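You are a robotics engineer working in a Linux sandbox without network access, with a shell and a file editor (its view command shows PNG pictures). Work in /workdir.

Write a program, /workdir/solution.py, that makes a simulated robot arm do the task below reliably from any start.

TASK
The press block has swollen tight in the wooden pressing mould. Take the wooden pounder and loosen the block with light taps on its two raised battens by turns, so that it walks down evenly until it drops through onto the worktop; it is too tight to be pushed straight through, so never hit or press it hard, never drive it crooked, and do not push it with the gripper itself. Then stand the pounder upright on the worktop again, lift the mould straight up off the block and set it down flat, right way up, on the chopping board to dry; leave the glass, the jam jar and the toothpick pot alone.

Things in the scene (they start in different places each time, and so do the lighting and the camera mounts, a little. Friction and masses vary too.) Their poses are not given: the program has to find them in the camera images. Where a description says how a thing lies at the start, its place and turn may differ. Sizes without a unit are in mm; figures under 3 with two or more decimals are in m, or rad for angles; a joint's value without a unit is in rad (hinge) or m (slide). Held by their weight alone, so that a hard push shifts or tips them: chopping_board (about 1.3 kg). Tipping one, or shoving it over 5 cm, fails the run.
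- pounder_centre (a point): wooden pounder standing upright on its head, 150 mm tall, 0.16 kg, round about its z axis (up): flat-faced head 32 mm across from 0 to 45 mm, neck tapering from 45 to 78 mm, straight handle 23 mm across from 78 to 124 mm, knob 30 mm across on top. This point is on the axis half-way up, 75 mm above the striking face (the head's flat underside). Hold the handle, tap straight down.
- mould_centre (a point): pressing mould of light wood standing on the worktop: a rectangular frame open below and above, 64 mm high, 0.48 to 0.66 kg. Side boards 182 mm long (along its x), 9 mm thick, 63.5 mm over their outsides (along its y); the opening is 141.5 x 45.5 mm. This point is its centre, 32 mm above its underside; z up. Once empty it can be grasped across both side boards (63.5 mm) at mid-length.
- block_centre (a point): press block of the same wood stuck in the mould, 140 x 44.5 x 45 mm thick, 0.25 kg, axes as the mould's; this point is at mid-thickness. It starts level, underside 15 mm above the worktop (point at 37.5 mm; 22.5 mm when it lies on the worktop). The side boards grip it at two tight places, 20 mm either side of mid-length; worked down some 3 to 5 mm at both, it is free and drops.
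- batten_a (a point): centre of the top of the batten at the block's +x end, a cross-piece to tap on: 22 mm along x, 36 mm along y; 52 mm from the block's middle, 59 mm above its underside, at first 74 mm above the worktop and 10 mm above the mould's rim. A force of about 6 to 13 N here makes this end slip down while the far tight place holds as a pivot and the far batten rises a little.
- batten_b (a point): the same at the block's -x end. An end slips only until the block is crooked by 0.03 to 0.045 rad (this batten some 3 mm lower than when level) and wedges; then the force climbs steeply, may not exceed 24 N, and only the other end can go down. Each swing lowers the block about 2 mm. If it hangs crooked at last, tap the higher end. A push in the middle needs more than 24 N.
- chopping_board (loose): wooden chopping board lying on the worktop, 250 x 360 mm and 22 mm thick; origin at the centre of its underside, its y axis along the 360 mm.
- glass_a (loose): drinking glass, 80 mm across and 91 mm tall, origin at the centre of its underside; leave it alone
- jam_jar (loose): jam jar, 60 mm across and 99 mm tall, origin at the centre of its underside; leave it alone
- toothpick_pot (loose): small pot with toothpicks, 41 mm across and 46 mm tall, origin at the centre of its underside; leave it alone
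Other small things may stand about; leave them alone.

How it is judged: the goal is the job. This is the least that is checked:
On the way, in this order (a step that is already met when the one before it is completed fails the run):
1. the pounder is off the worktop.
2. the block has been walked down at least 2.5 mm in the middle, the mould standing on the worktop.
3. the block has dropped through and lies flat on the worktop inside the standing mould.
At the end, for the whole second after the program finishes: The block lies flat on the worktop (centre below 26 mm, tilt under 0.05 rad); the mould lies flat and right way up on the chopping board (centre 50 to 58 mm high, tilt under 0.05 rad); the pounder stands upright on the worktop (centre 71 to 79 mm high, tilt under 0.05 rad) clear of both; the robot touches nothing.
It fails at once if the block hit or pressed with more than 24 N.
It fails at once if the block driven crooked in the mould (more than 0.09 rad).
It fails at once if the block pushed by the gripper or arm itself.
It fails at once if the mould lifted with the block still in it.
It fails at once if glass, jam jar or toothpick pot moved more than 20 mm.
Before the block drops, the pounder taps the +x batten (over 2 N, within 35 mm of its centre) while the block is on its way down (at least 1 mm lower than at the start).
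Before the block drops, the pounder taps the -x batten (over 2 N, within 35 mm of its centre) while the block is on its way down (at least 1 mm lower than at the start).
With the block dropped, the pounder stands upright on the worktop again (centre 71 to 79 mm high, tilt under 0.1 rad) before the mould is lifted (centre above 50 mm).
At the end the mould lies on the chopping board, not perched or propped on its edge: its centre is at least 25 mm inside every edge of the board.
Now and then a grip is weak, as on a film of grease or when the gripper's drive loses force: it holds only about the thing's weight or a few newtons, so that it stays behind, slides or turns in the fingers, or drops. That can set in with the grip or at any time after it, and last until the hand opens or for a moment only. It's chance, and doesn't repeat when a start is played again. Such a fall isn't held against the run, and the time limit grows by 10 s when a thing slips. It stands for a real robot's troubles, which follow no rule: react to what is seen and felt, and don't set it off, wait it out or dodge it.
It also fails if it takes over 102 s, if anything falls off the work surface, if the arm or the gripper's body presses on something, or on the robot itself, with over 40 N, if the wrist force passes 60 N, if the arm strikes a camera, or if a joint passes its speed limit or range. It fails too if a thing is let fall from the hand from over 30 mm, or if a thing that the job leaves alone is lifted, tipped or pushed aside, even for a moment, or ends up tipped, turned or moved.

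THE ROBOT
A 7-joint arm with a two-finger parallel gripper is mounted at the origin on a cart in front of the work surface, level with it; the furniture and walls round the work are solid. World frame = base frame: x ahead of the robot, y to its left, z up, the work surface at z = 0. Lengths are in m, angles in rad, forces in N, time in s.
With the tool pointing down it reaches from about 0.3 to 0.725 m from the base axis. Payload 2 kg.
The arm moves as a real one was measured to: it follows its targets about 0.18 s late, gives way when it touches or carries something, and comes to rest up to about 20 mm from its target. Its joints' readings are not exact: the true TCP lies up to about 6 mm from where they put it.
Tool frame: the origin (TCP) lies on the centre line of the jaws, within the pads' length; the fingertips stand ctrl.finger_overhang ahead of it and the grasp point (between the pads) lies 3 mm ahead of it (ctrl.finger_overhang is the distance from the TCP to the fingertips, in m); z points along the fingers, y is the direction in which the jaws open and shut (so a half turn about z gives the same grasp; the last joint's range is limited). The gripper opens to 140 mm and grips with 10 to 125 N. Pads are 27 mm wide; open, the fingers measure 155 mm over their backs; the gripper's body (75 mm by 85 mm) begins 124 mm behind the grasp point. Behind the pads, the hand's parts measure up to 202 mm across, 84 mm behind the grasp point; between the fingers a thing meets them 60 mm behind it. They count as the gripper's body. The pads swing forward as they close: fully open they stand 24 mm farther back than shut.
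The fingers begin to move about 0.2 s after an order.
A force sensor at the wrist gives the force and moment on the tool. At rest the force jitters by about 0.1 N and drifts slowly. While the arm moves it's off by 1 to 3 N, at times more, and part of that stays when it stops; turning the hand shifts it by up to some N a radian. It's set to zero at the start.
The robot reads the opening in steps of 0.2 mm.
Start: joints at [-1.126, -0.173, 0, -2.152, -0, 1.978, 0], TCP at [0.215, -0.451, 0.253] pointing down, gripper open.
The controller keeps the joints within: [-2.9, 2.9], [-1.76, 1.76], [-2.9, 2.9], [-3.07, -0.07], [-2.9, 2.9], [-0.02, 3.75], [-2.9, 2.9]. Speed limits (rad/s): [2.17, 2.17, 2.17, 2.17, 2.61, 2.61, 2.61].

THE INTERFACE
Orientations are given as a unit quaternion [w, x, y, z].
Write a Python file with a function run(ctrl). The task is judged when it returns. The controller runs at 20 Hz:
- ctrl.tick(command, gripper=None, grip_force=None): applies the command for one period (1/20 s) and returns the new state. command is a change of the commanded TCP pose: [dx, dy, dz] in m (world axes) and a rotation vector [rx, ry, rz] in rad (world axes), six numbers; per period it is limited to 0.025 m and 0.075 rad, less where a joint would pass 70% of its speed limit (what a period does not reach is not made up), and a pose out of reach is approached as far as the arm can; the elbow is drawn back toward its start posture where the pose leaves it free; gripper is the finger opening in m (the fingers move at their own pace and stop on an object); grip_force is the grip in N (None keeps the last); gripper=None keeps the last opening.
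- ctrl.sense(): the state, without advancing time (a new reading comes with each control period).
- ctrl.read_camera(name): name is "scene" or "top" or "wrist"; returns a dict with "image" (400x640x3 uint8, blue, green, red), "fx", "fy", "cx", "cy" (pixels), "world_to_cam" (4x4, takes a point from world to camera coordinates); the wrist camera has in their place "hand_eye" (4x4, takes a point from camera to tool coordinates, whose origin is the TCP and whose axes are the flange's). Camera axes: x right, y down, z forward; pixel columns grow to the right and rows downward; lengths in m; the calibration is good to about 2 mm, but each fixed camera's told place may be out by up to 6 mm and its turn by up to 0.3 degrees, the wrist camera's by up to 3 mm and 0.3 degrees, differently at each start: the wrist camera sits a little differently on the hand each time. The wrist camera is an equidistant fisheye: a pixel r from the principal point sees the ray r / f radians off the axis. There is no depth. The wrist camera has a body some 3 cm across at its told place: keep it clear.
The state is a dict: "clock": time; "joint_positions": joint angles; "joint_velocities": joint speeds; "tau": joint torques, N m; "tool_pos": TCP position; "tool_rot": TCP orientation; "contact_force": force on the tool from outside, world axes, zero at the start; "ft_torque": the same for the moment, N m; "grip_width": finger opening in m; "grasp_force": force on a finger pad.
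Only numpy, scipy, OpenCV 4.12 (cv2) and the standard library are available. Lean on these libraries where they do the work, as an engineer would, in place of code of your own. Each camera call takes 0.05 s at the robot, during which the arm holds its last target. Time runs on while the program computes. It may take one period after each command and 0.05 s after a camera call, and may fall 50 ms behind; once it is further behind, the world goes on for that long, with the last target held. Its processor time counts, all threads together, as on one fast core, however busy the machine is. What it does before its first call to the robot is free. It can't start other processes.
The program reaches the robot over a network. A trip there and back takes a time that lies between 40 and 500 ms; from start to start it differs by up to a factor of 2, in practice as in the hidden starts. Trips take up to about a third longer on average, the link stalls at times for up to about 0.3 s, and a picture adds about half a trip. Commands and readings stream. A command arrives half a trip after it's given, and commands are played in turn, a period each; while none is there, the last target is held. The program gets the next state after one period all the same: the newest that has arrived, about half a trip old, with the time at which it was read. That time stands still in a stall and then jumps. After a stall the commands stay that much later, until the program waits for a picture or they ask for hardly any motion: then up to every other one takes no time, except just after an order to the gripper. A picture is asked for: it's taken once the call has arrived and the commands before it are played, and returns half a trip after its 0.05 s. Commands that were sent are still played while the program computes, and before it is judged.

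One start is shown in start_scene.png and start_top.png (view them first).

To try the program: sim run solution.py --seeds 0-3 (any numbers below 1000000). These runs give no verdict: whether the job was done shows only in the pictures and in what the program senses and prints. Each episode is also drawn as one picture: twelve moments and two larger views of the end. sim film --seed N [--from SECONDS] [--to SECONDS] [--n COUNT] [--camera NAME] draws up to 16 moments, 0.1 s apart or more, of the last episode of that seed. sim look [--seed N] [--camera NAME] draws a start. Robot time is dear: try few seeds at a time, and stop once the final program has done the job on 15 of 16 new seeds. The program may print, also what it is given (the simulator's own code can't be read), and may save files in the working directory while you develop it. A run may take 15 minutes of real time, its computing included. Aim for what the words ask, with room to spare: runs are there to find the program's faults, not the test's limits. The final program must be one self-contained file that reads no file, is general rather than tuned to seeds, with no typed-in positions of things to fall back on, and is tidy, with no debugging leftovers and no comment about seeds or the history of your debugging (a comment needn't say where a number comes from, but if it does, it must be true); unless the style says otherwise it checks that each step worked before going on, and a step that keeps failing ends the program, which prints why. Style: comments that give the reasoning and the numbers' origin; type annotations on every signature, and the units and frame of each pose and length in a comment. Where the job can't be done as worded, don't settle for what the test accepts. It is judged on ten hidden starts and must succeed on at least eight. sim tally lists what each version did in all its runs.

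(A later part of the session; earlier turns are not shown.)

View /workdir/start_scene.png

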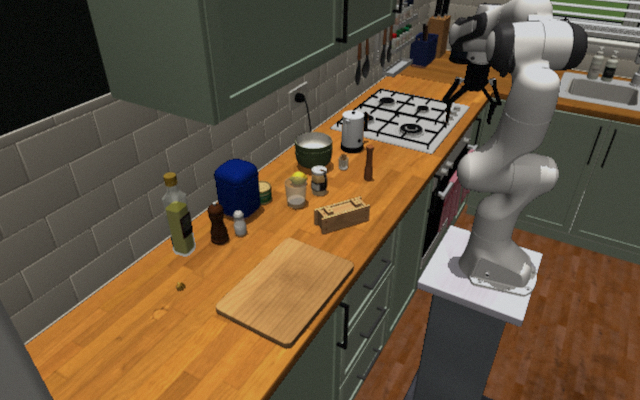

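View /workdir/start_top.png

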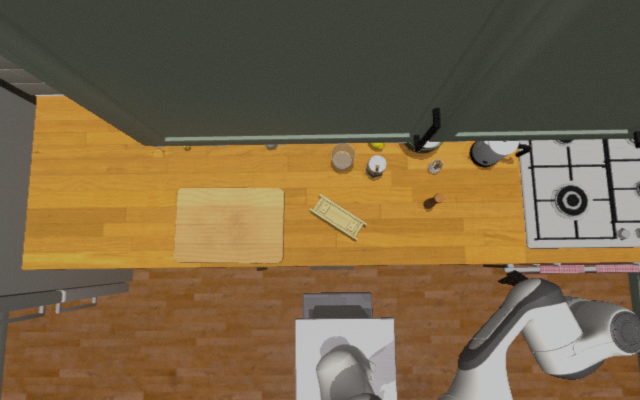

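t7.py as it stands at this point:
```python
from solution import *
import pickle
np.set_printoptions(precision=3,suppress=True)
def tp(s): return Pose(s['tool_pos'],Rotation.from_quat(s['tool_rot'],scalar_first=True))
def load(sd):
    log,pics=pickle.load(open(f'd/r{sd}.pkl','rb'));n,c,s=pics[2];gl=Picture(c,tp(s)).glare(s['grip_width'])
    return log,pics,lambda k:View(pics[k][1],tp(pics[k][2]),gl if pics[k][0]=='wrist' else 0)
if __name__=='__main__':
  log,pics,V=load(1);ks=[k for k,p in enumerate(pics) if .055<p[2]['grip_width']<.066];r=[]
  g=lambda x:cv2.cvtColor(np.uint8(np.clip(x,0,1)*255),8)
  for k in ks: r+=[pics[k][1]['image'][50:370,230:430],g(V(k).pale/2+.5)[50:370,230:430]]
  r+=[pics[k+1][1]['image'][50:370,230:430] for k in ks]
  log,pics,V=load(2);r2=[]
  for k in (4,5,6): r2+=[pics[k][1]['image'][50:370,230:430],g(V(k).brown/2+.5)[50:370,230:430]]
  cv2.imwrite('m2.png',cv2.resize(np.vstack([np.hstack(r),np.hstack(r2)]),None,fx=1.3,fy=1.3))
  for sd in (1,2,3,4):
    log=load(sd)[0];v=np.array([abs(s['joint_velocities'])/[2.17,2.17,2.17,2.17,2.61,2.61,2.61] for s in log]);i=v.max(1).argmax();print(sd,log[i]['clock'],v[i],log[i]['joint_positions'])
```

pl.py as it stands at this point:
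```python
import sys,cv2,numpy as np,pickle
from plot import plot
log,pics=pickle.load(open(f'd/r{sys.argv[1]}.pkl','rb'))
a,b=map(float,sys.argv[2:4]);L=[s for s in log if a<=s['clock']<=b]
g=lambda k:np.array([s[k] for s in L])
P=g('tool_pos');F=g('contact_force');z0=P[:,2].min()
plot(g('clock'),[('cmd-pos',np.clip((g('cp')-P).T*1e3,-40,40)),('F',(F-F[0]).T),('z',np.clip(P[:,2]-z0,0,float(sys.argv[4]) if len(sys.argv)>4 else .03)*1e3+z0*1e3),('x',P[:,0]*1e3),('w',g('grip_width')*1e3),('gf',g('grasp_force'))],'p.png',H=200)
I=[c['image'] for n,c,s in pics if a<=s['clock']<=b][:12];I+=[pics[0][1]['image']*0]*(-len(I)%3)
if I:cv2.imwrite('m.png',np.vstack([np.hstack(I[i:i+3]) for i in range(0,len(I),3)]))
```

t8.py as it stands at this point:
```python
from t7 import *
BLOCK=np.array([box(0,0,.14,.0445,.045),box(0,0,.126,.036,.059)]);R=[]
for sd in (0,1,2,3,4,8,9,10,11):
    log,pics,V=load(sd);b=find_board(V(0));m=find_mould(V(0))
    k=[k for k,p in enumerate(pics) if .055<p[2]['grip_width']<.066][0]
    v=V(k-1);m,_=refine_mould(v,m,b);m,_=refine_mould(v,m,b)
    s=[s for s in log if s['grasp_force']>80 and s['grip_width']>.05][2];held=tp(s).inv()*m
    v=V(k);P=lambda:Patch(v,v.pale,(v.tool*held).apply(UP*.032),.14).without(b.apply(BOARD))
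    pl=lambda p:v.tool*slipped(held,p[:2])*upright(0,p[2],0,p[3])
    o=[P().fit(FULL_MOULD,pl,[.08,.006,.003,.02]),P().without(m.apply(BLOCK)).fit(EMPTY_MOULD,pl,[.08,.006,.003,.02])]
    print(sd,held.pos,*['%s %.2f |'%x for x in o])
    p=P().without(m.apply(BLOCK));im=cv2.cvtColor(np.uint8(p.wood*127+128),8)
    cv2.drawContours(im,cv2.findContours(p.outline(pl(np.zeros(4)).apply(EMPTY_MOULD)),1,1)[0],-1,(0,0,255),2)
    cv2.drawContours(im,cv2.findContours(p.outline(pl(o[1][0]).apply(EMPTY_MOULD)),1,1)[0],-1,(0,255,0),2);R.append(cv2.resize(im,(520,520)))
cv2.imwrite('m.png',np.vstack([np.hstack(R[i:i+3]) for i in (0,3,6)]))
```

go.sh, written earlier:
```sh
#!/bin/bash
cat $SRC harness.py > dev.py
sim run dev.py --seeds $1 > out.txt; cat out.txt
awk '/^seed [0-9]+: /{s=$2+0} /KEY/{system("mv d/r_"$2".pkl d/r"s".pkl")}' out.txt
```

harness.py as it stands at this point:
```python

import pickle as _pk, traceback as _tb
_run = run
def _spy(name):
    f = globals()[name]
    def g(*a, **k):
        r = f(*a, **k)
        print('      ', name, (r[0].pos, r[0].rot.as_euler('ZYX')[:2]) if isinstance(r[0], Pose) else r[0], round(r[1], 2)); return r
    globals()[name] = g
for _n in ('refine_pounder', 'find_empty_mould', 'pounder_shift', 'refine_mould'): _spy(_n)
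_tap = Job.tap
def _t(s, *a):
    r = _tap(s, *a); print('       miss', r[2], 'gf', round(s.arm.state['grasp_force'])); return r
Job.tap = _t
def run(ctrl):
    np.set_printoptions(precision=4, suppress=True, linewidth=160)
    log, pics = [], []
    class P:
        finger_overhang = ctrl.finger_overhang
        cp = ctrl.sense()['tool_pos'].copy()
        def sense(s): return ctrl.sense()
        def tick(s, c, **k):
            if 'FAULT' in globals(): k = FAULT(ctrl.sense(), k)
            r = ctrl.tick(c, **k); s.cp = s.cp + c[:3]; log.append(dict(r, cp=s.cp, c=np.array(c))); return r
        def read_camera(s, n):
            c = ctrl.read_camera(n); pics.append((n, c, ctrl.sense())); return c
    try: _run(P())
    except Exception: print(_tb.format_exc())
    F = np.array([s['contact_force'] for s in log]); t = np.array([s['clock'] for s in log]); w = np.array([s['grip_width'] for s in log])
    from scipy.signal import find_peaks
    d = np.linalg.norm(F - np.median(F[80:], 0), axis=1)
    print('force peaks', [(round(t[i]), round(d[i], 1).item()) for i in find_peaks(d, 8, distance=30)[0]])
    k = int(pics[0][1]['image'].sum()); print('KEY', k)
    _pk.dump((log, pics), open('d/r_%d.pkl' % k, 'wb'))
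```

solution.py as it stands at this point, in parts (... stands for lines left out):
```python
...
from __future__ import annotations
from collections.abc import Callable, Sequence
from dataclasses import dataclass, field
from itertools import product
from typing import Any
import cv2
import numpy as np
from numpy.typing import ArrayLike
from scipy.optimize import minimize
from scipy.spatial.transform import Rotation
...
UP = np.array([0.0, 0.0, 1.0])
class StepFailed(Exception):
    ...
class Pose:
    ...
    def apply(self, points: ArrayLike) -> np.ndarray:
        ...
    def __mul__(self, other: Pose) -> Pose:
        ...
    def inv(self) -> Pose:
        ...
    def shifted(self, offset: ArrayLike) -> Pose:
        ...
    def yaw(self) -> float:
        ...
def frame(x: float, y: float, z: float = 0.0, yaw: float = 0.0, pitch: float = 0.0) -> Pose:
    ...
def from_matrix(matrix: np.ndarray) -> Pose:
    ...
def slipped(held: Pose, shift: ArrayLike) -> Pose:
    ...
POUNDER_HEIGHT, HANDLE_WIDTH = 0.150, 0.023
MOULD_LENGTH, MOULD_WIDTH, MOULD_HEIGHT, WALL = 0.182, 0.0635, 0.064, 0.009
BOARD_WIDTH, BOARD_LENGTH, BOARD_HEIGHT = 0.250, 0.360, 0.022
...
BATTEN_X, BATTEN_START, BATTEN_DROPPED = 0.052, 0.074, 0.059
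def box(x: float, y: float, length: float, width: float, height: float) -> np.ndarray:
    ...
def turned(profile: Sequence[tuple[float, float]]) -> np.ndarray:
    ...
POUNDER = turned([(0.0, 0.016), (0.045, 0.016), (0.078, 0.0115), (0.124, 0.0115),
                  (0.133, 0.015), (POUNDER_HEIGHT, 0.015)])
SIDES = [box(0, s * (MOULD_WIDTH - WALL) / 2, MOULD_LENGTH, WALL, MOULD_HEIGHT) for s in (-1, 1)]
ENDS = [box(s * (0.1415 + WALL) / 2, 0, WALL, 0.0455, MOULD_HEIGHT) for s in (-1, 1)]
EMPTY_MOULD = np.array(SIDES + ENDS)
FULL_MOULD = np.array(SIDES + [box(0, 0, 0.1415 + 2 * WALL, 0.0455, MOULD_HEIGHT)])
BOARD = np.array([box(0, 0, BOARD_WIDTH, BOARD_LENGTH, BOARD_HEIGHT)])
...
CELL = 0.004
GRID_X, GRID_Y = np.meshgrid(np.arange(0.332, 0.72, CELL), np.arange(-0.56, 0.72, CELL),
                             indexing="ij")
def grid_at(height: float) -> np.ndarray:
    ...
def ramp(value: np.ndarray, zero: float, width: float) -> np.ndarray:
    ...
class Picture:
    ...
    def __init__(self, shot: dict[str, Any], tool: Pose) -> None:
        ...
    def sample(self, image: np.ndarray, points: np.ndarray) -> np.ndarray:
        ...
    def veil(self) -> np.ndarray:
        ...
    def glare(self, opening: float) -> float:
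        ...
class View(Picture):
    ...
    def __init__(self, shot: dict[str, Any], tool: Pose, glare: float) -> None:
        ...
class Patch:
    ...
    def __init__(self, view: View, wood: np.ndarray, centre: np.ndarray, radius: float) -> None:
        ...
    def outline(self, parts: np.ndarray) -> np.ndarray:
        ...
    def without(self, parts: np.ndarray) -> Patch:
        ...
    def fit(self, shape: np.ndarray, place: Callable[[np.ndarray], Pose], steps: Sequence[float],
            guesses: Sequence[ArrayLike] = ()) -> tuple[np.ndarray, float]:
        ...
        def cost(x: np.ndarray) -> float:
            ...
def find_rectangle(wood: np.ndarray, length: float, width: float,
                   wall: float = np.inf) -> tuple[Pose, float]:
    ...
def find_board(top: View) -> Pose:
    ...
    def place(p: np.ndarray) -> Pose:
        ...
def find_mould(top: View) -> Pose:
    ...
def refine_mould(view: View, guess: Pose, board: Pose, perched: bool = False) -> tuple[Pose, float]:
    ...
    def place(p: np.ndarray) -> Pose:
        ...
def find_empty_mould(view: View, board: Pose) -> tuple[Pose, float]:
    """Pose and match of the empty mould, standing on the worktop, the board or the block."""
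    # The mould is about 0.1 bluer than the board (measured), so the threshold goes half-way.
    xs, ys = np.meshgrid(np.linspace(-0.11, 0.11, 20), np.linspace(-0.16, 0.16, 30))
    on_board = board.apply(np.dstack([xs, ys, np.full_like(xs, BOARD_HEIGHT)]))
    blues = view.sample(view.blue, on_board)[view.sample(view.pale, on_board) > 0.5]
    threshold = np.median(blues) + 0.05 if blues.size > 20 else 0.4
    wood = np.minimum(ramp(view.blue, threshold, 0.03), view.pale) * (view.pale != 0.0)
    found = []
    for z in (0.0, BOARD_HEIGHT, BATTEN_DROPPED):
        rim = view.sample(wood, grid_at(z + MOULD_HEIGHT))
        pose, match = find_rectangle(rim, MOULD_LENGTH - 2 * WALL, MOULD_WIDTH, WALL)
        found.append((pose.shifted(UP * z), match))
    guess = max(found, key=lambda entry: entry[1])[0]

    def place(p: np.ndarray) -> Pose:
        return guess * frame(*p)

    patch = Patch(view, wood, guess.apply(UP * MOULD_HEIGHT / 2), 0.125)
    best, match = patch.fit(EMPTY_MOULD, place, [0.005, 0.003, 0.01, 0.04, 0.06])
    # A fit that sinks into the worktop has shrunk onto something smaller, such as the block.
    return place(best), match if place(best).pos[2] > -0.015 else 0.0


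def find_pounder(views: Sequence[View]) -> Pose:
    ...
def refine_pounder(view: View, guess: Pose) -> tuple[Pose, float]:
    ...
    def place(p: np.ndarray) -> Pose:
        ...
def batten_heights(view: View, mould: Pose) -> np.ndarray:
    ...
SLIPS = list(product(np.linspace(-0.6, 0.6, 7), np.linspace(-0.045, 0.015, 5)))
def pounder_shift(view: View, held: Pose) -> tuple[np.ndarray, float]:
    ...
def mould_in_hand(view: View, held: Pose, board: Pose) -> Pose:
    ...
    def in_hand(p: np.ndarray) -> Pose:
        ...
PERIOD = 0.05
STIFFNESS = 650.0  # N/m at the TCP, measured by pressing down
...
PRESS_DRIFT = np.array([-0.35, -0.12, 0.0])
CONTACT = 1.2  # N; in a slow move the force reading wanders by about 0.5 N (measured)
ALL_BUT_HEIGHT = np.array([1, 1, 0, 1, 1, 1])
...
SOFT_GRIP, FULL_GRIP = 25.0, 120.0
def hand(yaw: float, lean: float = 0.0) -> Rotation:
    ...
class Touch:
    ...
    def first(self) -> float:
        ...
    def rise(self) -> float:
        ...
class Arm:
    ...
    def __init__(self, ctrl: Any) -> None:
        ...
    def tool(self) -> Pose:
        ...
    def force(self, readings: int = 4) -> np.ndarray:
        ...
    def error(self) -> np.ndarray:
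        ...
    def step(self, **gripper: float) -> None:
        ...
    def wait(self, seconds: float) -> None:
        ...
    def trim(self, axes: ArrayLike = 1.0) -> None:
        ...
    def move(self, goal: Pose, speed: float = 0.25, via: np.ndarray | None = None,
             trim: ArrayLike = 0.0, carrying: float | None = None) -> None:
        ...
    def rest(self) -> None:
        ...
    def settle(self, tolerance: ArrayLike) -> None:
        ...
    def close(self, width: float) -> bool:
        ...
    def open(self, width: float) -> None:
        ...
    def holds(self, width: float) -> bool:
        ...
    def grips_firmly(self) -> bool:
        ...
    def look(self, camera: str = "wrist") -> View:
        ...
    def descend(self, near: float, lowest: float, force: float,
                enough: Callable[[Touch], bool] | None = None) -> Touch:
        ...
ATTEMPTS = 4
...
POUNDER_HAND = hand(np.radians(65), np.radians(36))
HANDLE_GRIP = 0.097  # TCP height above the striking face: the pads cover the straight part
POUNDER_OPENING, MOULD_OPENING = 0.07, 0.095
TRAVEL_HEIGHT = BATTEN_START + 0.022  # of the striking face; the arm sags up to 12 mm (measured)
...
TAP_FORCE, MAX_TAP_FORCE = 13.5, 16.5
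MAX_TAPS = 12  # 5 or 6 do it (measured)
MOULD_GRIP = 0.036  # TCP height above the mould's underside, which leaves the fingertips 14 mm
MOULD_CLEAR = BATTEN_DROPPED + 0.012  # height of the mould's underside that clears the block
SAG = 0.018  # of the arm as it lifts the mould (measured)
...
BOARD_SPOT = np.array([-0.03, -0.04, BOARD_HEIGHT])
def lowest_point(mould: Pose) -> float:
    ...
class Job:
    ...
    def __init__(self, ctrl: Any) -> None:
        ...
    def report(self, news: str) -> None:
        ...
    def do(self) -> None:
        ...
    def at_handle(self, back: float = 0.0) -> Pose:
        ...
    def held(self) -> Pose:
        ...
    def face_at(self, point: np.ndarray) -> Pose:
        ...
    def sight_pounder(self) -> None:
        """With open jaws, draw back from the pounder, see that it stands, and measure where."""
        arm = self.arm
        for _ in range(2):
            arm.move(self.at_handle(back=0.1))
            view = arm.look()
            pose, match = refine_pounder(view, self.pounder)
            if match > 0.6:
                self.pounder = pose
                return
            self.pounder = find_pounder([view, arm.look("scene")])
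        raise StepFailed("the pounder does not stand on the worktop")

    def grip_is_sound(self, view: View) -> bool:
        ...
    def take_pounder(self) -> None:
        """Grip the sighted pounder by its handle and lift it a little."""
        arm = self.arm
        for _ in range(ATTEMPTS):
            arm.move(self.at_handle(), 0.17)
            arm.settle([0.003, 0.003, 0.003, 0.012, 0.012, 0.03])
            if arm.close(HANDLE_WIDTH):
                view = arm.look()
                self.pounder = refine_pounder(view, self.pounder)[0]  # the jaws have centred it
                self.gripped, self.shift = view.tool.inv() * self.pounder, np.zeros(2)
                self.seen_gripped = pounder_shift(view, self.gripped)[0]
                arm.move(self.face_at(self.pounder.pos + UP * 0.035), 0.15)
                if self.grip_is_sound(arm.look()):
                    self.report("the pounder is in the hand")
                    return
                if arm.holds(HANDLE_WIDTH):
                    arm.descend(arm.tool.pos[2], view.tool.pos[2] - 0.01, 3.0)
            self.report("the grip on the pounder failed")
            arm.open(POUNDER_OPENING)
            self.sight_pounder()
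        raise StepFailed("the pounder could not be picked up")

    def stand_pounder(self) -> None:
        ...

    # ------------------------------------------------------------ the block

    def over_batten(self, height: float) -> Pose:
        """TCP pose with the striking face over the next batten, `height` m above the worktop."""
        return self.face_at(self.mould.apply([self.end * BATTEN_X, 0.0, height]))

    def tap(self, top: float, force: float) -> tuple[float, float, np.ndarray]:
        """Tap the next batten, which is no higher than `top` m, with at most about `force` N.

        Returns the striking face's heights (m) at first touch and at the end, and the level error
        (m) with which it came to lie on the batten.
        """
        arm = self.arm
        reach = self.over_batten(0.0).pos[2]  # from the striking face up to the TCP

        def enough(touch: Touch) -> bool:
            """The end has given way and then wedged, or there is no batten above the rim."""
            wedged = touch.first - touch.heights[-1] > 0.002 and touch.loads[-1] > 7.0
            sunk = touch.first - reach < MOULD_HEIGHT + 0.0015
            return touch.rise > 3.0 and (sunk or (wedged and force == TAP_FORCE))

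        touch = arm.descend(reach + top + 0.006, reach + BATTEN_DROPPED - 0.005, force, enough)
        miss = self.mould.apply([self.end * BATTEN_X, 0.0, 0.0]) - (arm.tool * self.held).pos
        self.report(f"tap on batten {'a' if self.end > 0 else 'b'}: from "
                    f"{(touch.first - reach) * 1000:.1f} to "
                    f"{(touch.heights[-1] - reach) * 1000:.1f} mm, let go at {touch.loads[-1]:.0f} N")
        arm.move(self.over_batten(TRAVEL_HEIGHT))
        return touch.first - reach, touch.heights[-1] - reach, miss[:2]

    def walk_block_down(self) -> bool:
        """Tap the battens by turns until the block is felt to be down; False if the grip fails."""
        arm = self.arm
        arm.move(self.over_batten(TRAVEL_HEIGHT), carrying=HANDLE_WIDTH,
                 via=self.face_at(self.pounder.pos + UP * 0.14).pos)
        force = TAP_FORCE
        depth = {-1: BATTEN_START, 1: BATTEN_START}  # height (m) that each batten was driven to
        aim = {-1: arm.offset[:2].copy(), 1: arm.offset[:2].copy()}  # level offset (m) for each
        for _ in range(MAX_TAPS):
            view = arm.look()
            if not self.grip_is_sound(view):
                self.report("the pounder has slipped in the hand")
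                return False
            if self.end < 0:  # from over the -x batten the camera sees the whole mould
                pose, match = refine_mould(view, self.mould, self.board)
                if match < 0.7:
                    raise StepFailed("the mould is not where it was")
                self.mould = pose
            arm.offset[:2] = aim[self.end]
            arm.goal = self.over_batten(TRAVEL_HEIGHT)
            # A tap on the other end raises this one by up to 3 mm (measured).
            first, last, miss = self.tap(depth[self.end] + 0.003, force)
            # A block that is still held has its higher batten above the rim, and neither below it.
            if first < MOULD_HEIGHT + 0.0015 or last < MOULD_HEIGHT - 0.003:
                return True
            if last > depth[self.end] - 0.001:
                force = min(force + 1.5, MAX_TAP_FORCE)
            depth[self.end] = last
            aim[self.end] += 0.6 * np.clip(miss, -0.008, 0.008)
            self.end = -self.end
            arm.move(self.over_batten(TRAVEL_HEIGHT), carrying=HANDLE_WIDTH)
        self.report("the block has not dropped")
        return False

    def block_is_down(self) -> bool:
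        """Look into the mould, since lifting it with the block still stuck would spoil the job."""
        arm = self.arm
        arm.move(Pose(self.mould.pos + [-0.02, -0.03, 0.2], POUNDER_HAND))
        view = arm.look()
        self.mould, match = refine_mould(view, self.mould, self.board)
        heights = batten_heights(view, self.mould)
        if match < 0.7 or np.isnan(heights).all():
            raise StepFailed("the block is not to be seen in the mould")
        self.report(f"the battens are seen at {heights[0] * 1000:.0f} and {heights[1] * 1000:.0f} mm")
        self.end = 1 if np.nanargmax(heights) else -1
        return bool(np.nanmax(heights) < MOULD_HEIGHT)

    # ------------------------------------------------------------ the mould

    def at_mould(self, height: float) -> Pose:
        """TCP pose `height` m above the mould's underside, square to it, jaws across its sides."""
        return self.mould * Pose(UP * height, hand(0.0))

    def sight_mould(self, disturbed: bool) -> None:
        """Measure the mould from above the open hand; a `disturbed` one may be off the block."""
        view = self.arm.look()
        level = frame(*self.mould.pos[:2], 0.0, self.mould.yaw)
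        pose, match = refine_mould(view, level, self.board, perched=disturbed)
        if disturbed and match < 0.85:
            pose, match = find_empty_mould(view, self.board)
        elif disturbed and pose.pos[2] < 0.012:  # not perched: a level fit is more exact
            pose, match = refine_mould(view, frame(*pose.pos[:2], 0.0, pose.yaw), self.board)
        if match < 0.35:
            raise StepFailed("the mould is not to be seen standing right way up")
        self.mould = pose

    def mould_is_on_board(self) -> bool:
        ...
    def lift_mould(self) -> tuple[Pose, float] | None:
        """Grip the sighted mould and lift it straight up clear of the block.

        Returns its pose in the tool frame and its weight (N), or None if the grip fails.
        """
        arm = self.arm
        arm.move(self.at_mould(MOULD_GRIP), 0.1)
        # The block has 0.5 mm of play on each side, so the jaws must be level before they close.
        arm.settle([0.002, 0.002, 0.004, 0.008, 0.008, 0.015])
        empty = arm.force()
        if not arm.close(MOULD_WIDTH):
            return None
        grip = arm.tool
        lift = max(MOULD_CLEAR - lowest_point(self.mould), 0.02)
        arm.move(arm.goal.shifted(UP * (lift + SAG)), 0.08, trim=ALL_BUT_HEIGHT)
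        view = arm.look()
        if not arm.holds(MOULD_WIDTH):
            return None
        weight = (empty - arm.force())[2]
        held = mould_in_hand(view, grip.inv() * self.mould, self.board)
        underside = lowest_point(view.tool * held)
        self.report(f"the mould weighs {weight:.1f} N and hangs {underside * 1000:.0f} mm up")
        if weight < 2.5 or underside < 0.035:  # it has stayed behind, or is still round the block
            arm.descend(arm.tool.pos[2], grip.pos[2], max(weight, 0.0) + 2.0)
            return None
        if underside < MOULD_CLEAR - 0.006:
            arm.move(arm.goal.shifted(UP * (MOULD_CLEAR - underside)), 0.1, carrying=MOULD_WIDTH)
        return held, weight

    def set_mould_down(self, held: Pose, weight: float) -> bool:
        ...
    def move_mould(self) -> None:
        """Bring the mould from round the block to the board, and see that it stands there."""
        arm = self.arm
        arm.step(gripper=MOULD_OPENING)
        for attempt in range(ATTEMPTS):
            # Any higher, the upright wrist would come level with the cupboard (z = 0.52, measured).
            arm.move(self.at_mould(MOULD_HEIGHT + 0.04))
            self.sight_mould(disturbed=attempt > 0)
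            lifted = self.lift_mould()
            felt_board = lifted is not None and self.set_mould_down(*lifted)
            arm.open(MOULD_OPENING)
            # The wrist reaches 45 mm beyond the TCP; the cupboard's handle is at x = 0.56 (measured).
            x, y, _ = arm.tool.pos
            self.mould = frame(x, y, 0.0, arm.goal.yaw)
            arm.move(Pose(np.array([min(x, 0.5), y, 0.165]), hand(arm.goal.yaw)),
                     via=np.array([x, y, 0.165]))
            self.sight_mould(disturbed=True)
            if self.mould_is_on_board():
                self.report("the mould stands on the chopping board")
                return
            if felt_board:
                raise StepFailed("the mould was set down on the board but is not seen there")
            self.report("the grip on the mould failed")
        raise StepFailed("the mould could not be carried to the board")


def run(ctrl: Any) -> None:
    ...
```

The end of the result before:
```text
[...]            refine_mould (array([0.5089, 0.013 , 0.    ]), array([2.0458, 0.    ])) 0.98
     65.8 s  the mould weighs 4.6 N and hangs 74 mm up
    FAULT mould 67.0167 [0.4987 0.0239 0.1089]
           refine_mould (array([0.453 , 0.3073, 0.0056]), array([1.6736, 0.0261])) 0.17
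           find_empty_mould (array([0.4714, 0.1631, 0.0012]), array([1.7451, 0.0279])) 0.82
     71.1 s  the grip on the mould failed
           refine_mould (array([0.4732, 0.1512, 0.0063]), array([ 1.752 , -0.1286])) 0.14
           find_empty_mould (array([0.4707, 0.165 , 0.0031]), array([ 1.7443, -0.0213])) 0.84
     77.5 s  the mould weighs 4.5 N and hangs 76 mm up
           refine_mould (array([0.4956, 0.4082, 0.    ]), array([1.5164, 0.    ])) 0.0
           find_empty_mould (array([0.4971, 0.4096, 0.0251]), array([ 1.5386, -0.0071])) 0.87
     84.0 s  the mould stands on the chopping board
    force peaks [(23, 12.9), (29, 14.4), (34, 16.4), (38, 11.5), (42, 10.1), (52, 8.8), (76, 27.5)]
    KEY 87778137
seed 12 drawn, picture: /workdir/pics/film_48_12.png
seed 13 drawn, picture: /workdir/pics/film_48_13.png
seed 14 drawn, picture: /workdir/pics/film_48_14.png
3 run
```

```bash
cd /workdir; grep -A8 "seed 14: " out.txt; cat > t9.py <<'E'
from t7 import *
R=[]
g=lambda x:cv2.cvtColor(np.uint8(np.clip(x,0,1)*255),8)
for sd,ks in((12,(-4,-3,-2,-1)),(13,(-4,-3,-2,-1)),(14,(3,4,5,6))):
    log,pics,V=load(sd);R.append(np.hstack([pics[k][1]['image'][:,130:530] for k in ks]+[g((V(ks[-1] if sd<14 else 3).blue-.3)*2.5 if sd<14 else V(4).brown/2+.5)[:,130:530]]))
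cv2.imwrite('m2.png',np.vstack(R))
E
python3 t9.py; python3 pl.py 14 6 13
```

View /workdir/m2.png

View /workdir/pics/film_48_12.png

View /workdir/p.png

```text
seed 14: ran (85.6 s, 1.93 s of it while the program computed)
  peaks (forces smoothed over 0.04 s; joint_speed as a share of its limit): {'wrist_N': 15.87, 'joint_speed': 0.44}
  printed:
           refine_pounder (array([ 0.5221, -0.2797,  0.    ]), array([0., 0.])) 0.85
           refine_pounder (array([ 0.5271, -0.2788,  0.    ]), array([0., 0.])) 0.91
           pounder_shift [ 0.0285 -0.0022] 0.95
           pounder_shift [ 0.0033 -0.0073] 0.95
     11.0 s  the grip on the pounder failed
           refine_pounder (array([ 0.5241, -0.2855,  0.    ]), array([0., 0.])) 0.82
```

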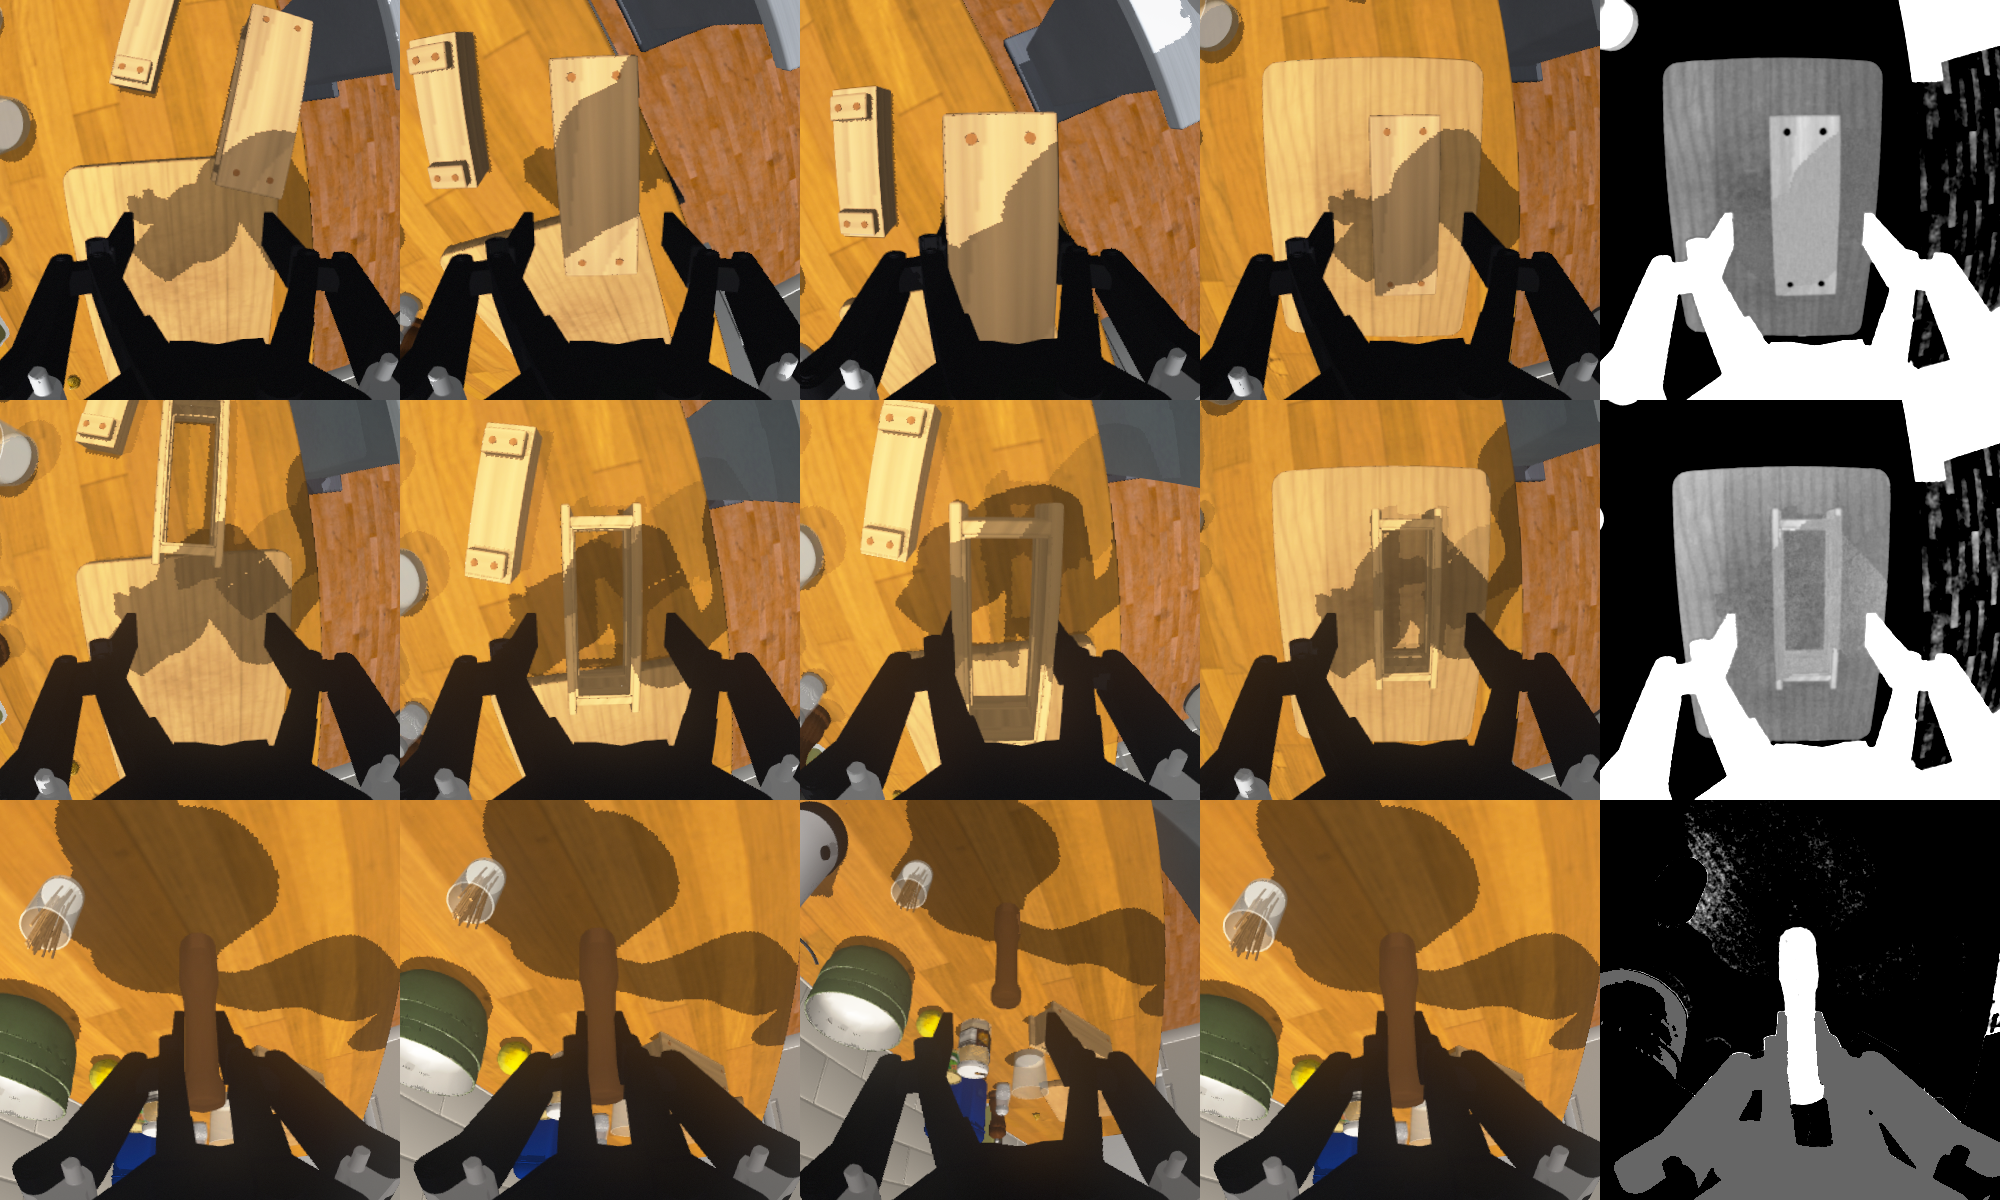

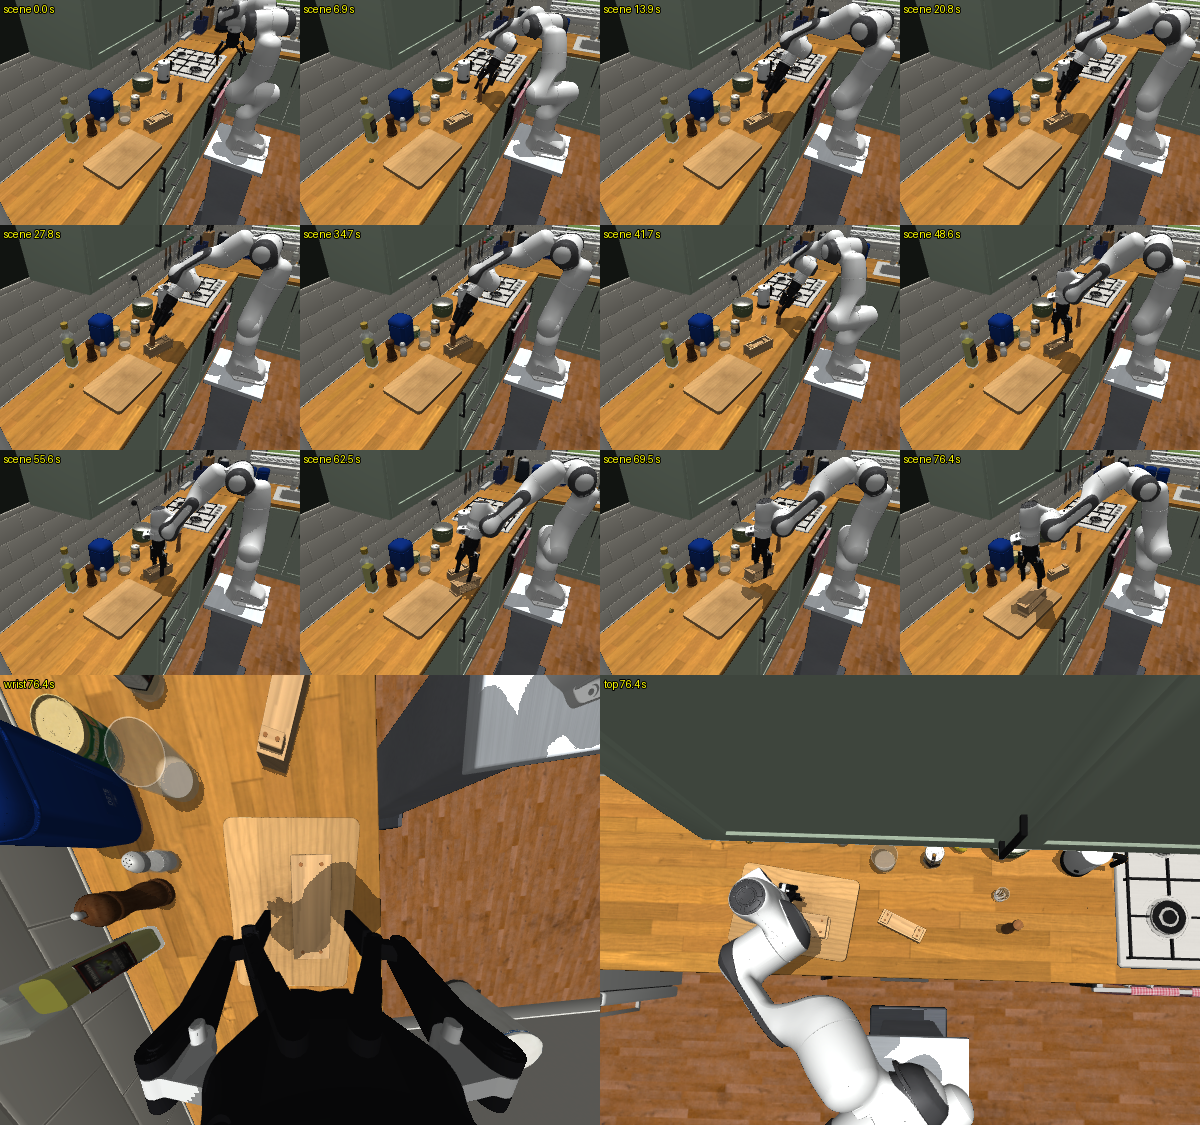

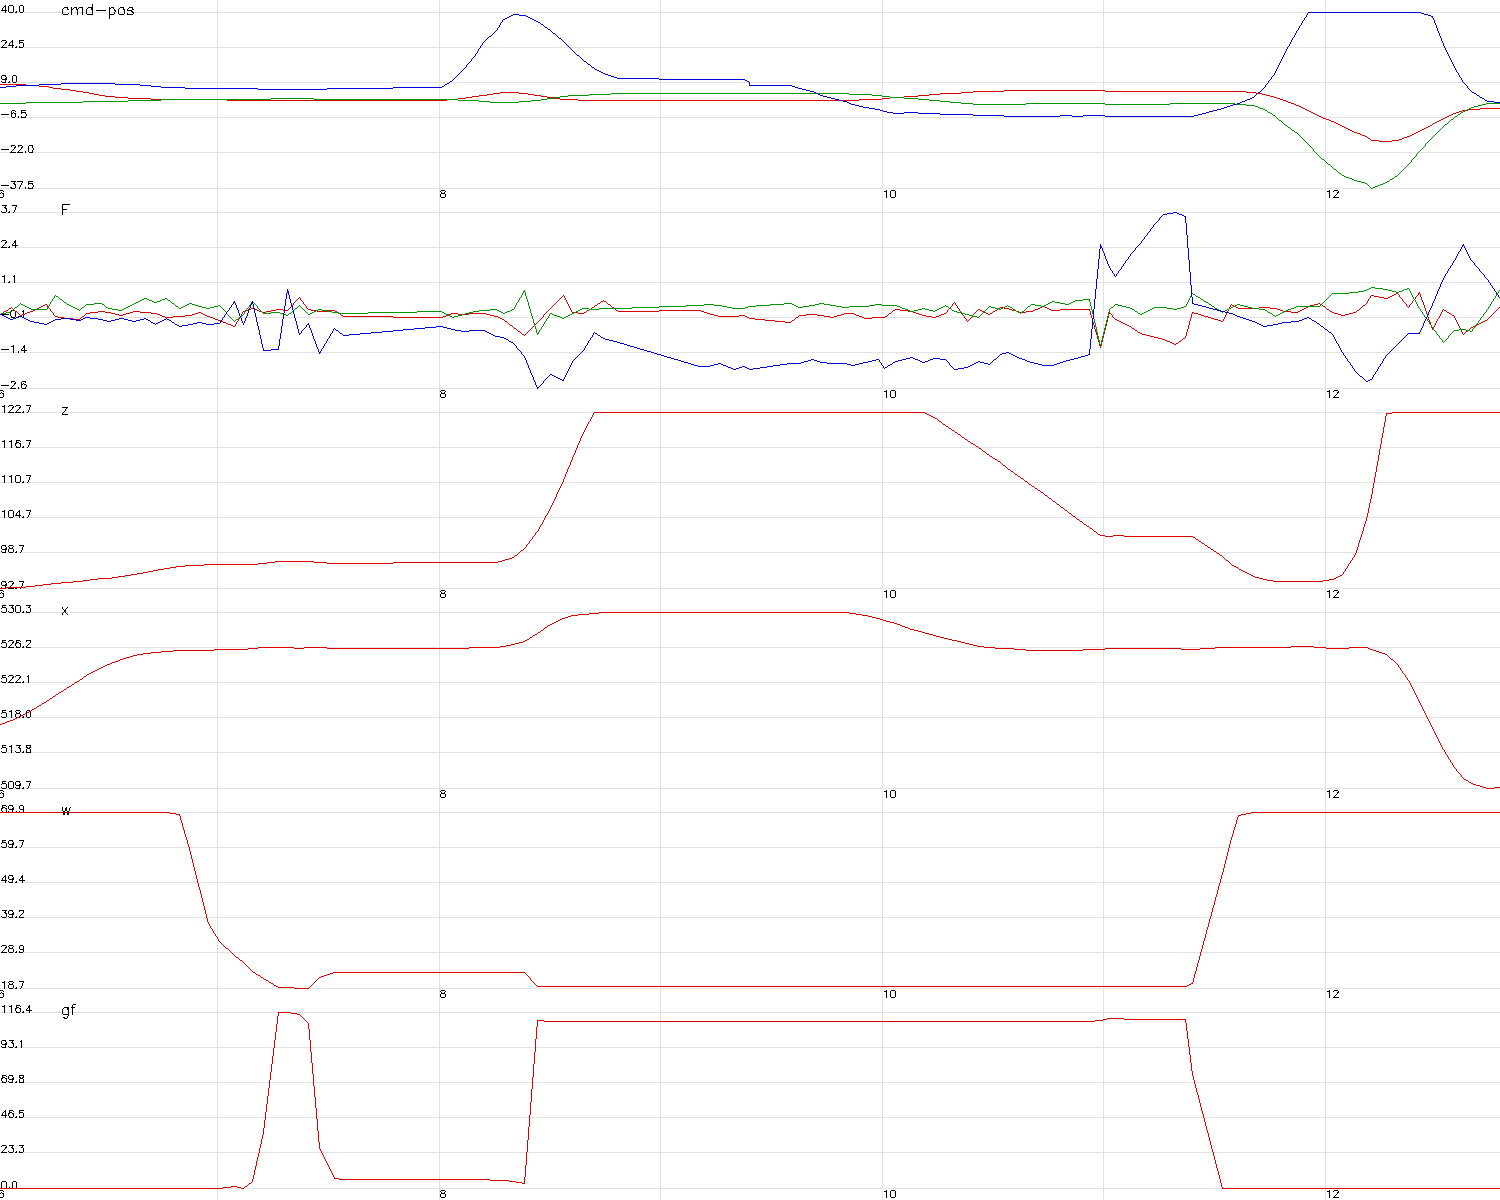

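```bash
cd /workdir; python3 - <<'E'
s=open('solution.py').read()
def rep(a,b):
    global s
    assert s.count(a)==1,a
    s=s.replace(a,b)
rep('''    # The mould is about 0.1 bluer than the board (measured), so the threshold goes half-way.
    xs, ys = np.meshgrid(np.linspace(-0.11, 0.11, 20), np.linspace(-0.16, 0.16, 30))
''','''    # The mould is 0.07 to 0.12 bluer than the board's front two thirds (measured), so the
    # threshold goes half-way.
    xs, ys = np.meshgrid(np.linspace(-0.11, 0.04, 20), np.linspace(-0.16, 0.16, 30))
''')
rep("np.median(blues) + 0.05","np.median(blues) + 0.04")
rep("threshold, 0.03)","threshold, 0.025)")
rep('''    # A fit that sinks into the worktop has shrunk onto something smaller, such as the block.
    return place(best), match if place(best).pos[2] > -0.015 else 0.0''','''    pose = place(best)
    # A fit that sinks into the worktop has shrunk onto something smaller, such as the block; one
    # whose opening is full of the same wood lies on a mould that has rolled onto its side.
    opening = patch.outline(pose.apply(FULL_MOULD)) > patch.outline(pose.apply(EMPTY_MOULD))
    hollow = opening.any() and patch.wood[opening].mean() < 0.6
    return pose, match if hollow and pose.pos[2] > -0.015 else 0.0''')
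rep('''    def sight_mould(self, disturbed: bool) -> None:
        """Measure the mould from above the open hand; a `disturbed` one may be off the block."""
''','''    def sight_mould(self, block: np.ndarray, disturbed: bool) -> None:
        """Measure the mould from above; a `disturbed` one may be off the block at `block` (m)."""
''')
rep('''if disturbed and match < 0.85:''','''if disturbed and (match < 0.85 or np.linalg.norm((pose.pos - block)[:2]) > 0.05):''')
rep("self.sight_mould(disturbed=attempt > 0)","self.sight_mould(block, disturbed=attempt > 0)")
rep("self.sight_mould(disturbed=True)","self.sight_mould(block, disturbed=True)")
rep('''        arm = self.arm
        arm.step(gripper=MOULD_OPENING)''','''        arm, block = self.arm, self.mould.pos
        arm.step(gripper=MOULD_OPENING)''')
rep('''        if weight < 2.5 or underside < 0.035:  # it has stayed behind, or is still round the block
''','''        # One that has stayed behind, is still round the block or may yet fall goes back down.
        if weight < 2.5 or underside < 0.035 or not arm.grips_firmly():
''')
rep("return bool(np.nanmax(heights) < MOULD_HEIGHT)","""# Fallen, both are seen at 58 to 62 mm (measured); held, the higher one is above the rim.
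        return bool(np.nanmax(heights) < MOULD_HEIGHT + 0.001)""")
rep('''    def tap(self, top: float, force: float) -> tuple[float, float, np.ndarray]:''','''    def tap(self, top: float, force: float) -> tuple[float, float, np.ndarray] | None:''')
rep('''(m) with which it came to lie on the batten.
''','''(m) with which it came to lie on the batten; or None if the grip lost its force.
''')
rep('''            return touch.rise > 3.0 and (sunk or (wedged and force == TAP_FORCE))
''','''            done = touch.rise > 3.0 and (sunk or (wedged and force == TAP_FORCE))
            return done or not arm.grips_firmly()
''')
rep('''        miss = self.mould.apply([self.end * BATTEN_X, 0.0, 0.0]) - (arm.tool * self.held).pos
        self.report(f"tap on batten {'a' if self.end > 0 else 'b'}: from "
                    f"{(touch.first - reach) * 1000:.1f} to "
                    f"{(touch.heights[-1] - reach) * 1000:.1f} mm, let go at {touch.loads[-1]:.0f} N")
        arm.move(self.over_batten(TRAVEL_HEIGHT))
        return touch.first - reach, touch.heights[-1] - reach, miss[:2]
''','''        first, last, sound = touch.first - reach, touch.heights[-1] - reach, arm.grips_firmly()
        miss = self.mould.apply([self.end * BATTEN_X, 0.0, 0.0]) - (arm.tool * self.held).pos
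        self.report(f"tap on batten {'a' if self.end > 0 else 'b'}: from {first * 1000:.1f} to "
                    f"{last * 1000:.1f} mm, stopped at {touch.loads[-1]:.0f} N")
        arm.move(self.over_batten(TRAVEL_HEIGHT))
        return (first, last, miss[:2]) if sound else None
''')
rep('''            first, last, miss = self.tap(depth[self.end] + 0.003, force)
''','''            tapped = self.tap(depth[self.end] + 0.003, force)
            if tapped is None:
                self.report("the grip on the pounder has gone weak")
                return False
            first, last, miss = tapped
''')
rep("A tap on the other end raises this one by up to 3 mm (measured).","A tap on the other end raises this one by 3 to 4 mm (measured).")
rep("depth[self.end] + 0.003, force","depth[self.end] + 0.004, force")
open('solution.py','w').write(s)
E
sed -i "s/print('       miss', r\[2\]/print('       miss', r and r[2]/" harness.py
cat > t8.py <<'E'
from t7 import *
for sd in (0,1,2,3,4,5,6,8,9,10,11,12,13,14):
    log,pics,V=load(sd);b=find_board(V(0))
    for k in ((-4,-3,-1) if sd>11 else (-1,)):
        e,mm=find_empty_mould(V(len(pics)+k),b);print(sd,k,e.pos,e.rot.as_euler('ZYX')[:2],round(mm,2))
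E
python3 t8.py
cat > faultC.py <<'E'

# dev only: (1) claim a drop after 4 taps, (2) low grip force in a later tap, (3) low force on the lifted mould
_S={'taps':0,'w':0,'m':0}
_t0=Job.tap
def _t1(s,*a):
    r=_t0(s,*a);_S['taps']+=1
    if _S['taps']==4 and MODE==0: print('FAULT false drop');return (.06,.06,r[2])
    return r
Job.tap=_t1
def FAULT(s,k):
    p=s['tool_pos']
    if MODE==1 and _S['taps']==2 and _S['w']==0 and p[2]<.174 and p[1]<.1 and s['grip_width']<.03 and _S.get('up'):
        _S['w']=1;print('FAULT weak tap',s['clock']);return {'grip_force':10.}
    if _S['taps']==2 and p[2]>.18:_S['up']=1
    if .055<s['grip_width']<.066 and s['grasp_force']>50 and _S['m']==0 and p[2]>.06:
        _S['m']=1;print('FAULT weak mould',s['clock']);return {'grip_force':10.}
    return k
E
(cat faultC.py; echo MODE=0) > f0.py; (cat faultC.py; echo MODE=1) > f1.py
SRC="solution.py f0.py" ./go.sh 15 | grep -v -e miss -e pounder_shift -e refine_pounder;SRC="solution.py f1.py" ./go.sh 7 | grep -v -e miss -e refine_pounder
```

```text
0 -1 [0.45  0.364 0.023] [ 1.507 -0.037] 0.91
1 -1 [0.435 0.391 0.023] [ 1.497 -0.038] 0.87
2 -1 [0.46  0.42  0.021] [ 1.659 -0.041] 0.84
3 -1 [0.488 0.395 0.025] [ 1.582 -0.016] 0.9
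4 -1 [0.441 0.36  0.02 ] [ 1.631 -0.03 ] 0.87
5 -1 [0.47  0.367 0.023] [ 1.564 -0.005] 0.84
6 -1 [0.441 0.361 0.027] [ 1.396 -0.03 ] 0.88
8 -1 [0.455 0.396 0.022] [ 1.546 -0.04 ] 0.87
9 -1 [0.459 0.391 0.023] [ 1.61  -0.051] 0.84
10 -1 [0.509 0.421 0.02 ] [ 1.619 -0.042] 0.84
11 -1 [0.481 0.327 0.021] [ 1.624 -0.034] 0.88
12 -4 [0.381 0.157 0.004] [ 1.158 -0.07 ] 0.0
12 -3 [0.374 0.138 0.016] [1.127 0.548] 0.0
12 -1 [0.477 0.353 0.022] [1.454 0.557] 0.0
13 -4 [0.46  0.147 0.013] [ 1.321 -0.039] 0.81
13 -3 [0.461 0.15  0.013] [ 1.316 -0.148] 0.74
13 -1 [0.478 0.372 0.022] [ 1.448 -0.041] 0.71
14 -4 [0.471 0.163 0.002] [1.741 0.028] 0.83
14 -3 [0.471 0.165 0.004] [ 1.743 -0.026] 0.84
14 -1 [0.497 0.409 0.027] [1.538 0.011] 0.9
seed 15: ran (83.94 s, 1.81 s of it while the program computed)
  peaks (forces smoothed over 0.04 s; joint_speed as a share of its limit): {'wrist_N': 14.54, 'joint_speed': 0.63}
  printed:
      9.5 s  the pounder is in the hand
           refine_mould (array([ 0.4673, -0.0172,  0.    ]), array([1.0965, 0.    ])) 0.95
     14.2 s  tap on batten b: from 74.7 to 71.7 mm, stopped at 13 N
     18.3 s  tap on batten a: from 75.2 to 70.9 mm, stopped at 12 N
           refine_mould (array([ 0.4663, -0.0167,  0.    ]), array([1.1037, 0.    ])) 0.94
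     22.6 s  tap on batten b: from 76.3 to 68.4 mm, stopped at 13 N
     26.6 s  tap on batten a: from 74.8 to 66.1 mm, stopped at 8 N
    FAULT false drop
     34.5 s  the pounder stands on the worktop
           refine_mould (array([ 0.4669, -0.0168,  0.    ]), array([1.0996, 0.    ])) 0.95
     37.9 s  the battens are seen at 73 and 68 mm
     44.8 s  the pounder is in the hand
           refine_mould (array([ 0.4666, -0.0173,  0.    ]), array([1.099, 0.   ])) 0.95
     50.4 s  tap on batten b: from 70.1 to 63.2 mm, stopped at 7 N
     54.4 s  tap on batten a: from 61.4 to 59.6 mm, stopped at 10 N
     62.3 s  the pounder stands on the worktop
           refine_mould (array([ 0.4668, -0.017 ,  0.    ]), array([1.0998, 0.    ])) 0.95
     65.5 s  the battens are seen at 61 and 61 mm
           refine_mould (array([ 0.4705, -0.0149,  0.    ]), array([1.099, 0.   ])) 0.97
    FAULT weak mould 73.1167
     74.0 s  the mould weighs 5.7 N and hangs 74 mm up
           refine_mould (array([0.4457, 0.3826, 0.    ]), array([1.6333, 0.    ])) 0.0
           find_empty_mould (array([0.4493, 0.3838, 0.0263]), array([ 1.6178, -0.0534])) 0.89
     82.2 s  the mould stands on the chopping board
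    force peaks [(14, 12.8), (18, 13.4), (23, 15.6), (27, 11.6), (51, 8.4), (55, 12.8), (72, 25.7)]
    KEY 84879863
seed 15 drawn, picture: /workdir/pics/film_49_15.png
1 run
seed 7: ran (87.57 s, 1.77 s of it while the program computed)
  peaks (forces smoothed over 0.04 s; joint_speed as a share of its limit): {'wrist_N': 14.39, 'joint_speed': 0.49}
  printed:
           pounder_shift [ 0.0308 -0.0028] 0.95
           pounder_shift [-0.011  -0.0048] 0.92
      9.6 s  the pounder is in the hand
           pounder_shift [-0.0018 -0.0044] 0.93
           refine_mould (array([0.4526, 0.0974, 0.    ]), array([1.3942, 0.    ])) 0.97
     16.4 s  tap on batten b: from 74.7 to 71.2 mm, stopped at 13 N
           pounder_shift [-0.0027 -0.0042] 0.92
     20.8 s  tap on batten a: from 76.7 to 71.1 mm, stopped at 13 N
           pounder_shift [-0.0063 -0.0045] 0.92
           refine_mould (array([0.4537, 0.0971, 0.    ]), array([1.3963, 0.    ])) 0.96
    FAULT weak tap 23.9833
     25.5 s  tap on batten b: from 75.1 to 68.2 mm, stopped at 14 N
           pounder_shift [-0.0013 -0.0012] 0.93
     27.3 s  the pounder has slipped in the hand
           pounder_shift [-0.0065 -0.0013] 0.94
     36.0 s  the pounder stands on the worktop
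           pounder_shift [ 0.0365 -0.0034] 0.93
           pounder_shift [ 0.0317 -0.0037] 0.93
     40.0 s  the pounder is in the hand
           pounder_shift [ 0.0363 -0.0033] 0.93
     46.9 s  tap on batten a: from 75.7 to 66.7 mm, stopped at 8 N
           pounder_shift [ 0.0368 -0.0033] 0.93
           refine_mould (array([0.4538, 0.0974, 0.    ]), array([1.3983, 0.    ])) 0.96
     51.1 s  tap on batten b: from 71.5 to 63.6 mm, stopped at 8 N
           pounder_shift [ 0.0359 -0.0035] 0.93
     54.7 s  tap on batten a: from 60.5 to 59.9 mm, stopped at 5 N
           pounder_shift [ 0.0217 -0.0034] 0.93
     64.3 s  the pounder stands on the worktop
           refine_mould (array([0.4532, 0.0972, 0.    ]), array([1.3983, 0.    ])) 0.98
     68.3 s  the battens are seen at 61 and 61 mm
           refine_mould (array([0.4558, 0.0999, 0.    ]), array([1.4034, 0.    ])) 0.98
    FAULT weak mould 77.8417
     78.8 s  the mould weighs 5.3 N and hangs 74 mm up
           refine_mould (array([0.4326, 0.3987, 0.    ]), array([1.5438, 0.    ])) 0.0
           find_empty_mould (array([0.432 , 0.3994, 0.02  ]), array([ 1.5433, -0.0446])) 0.56
     85.9 s  the mould stands on the chopping board
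    force peaks [(17, 14.2), (21, 15.4), (26, 16.8), (47, 11.7), (51, 10.4), (62, 9.7), (77, 8.6)]
    KEY 73754179
seed 7 drawn, picture: /workdir/pics/film_50_7.png
1 run
```

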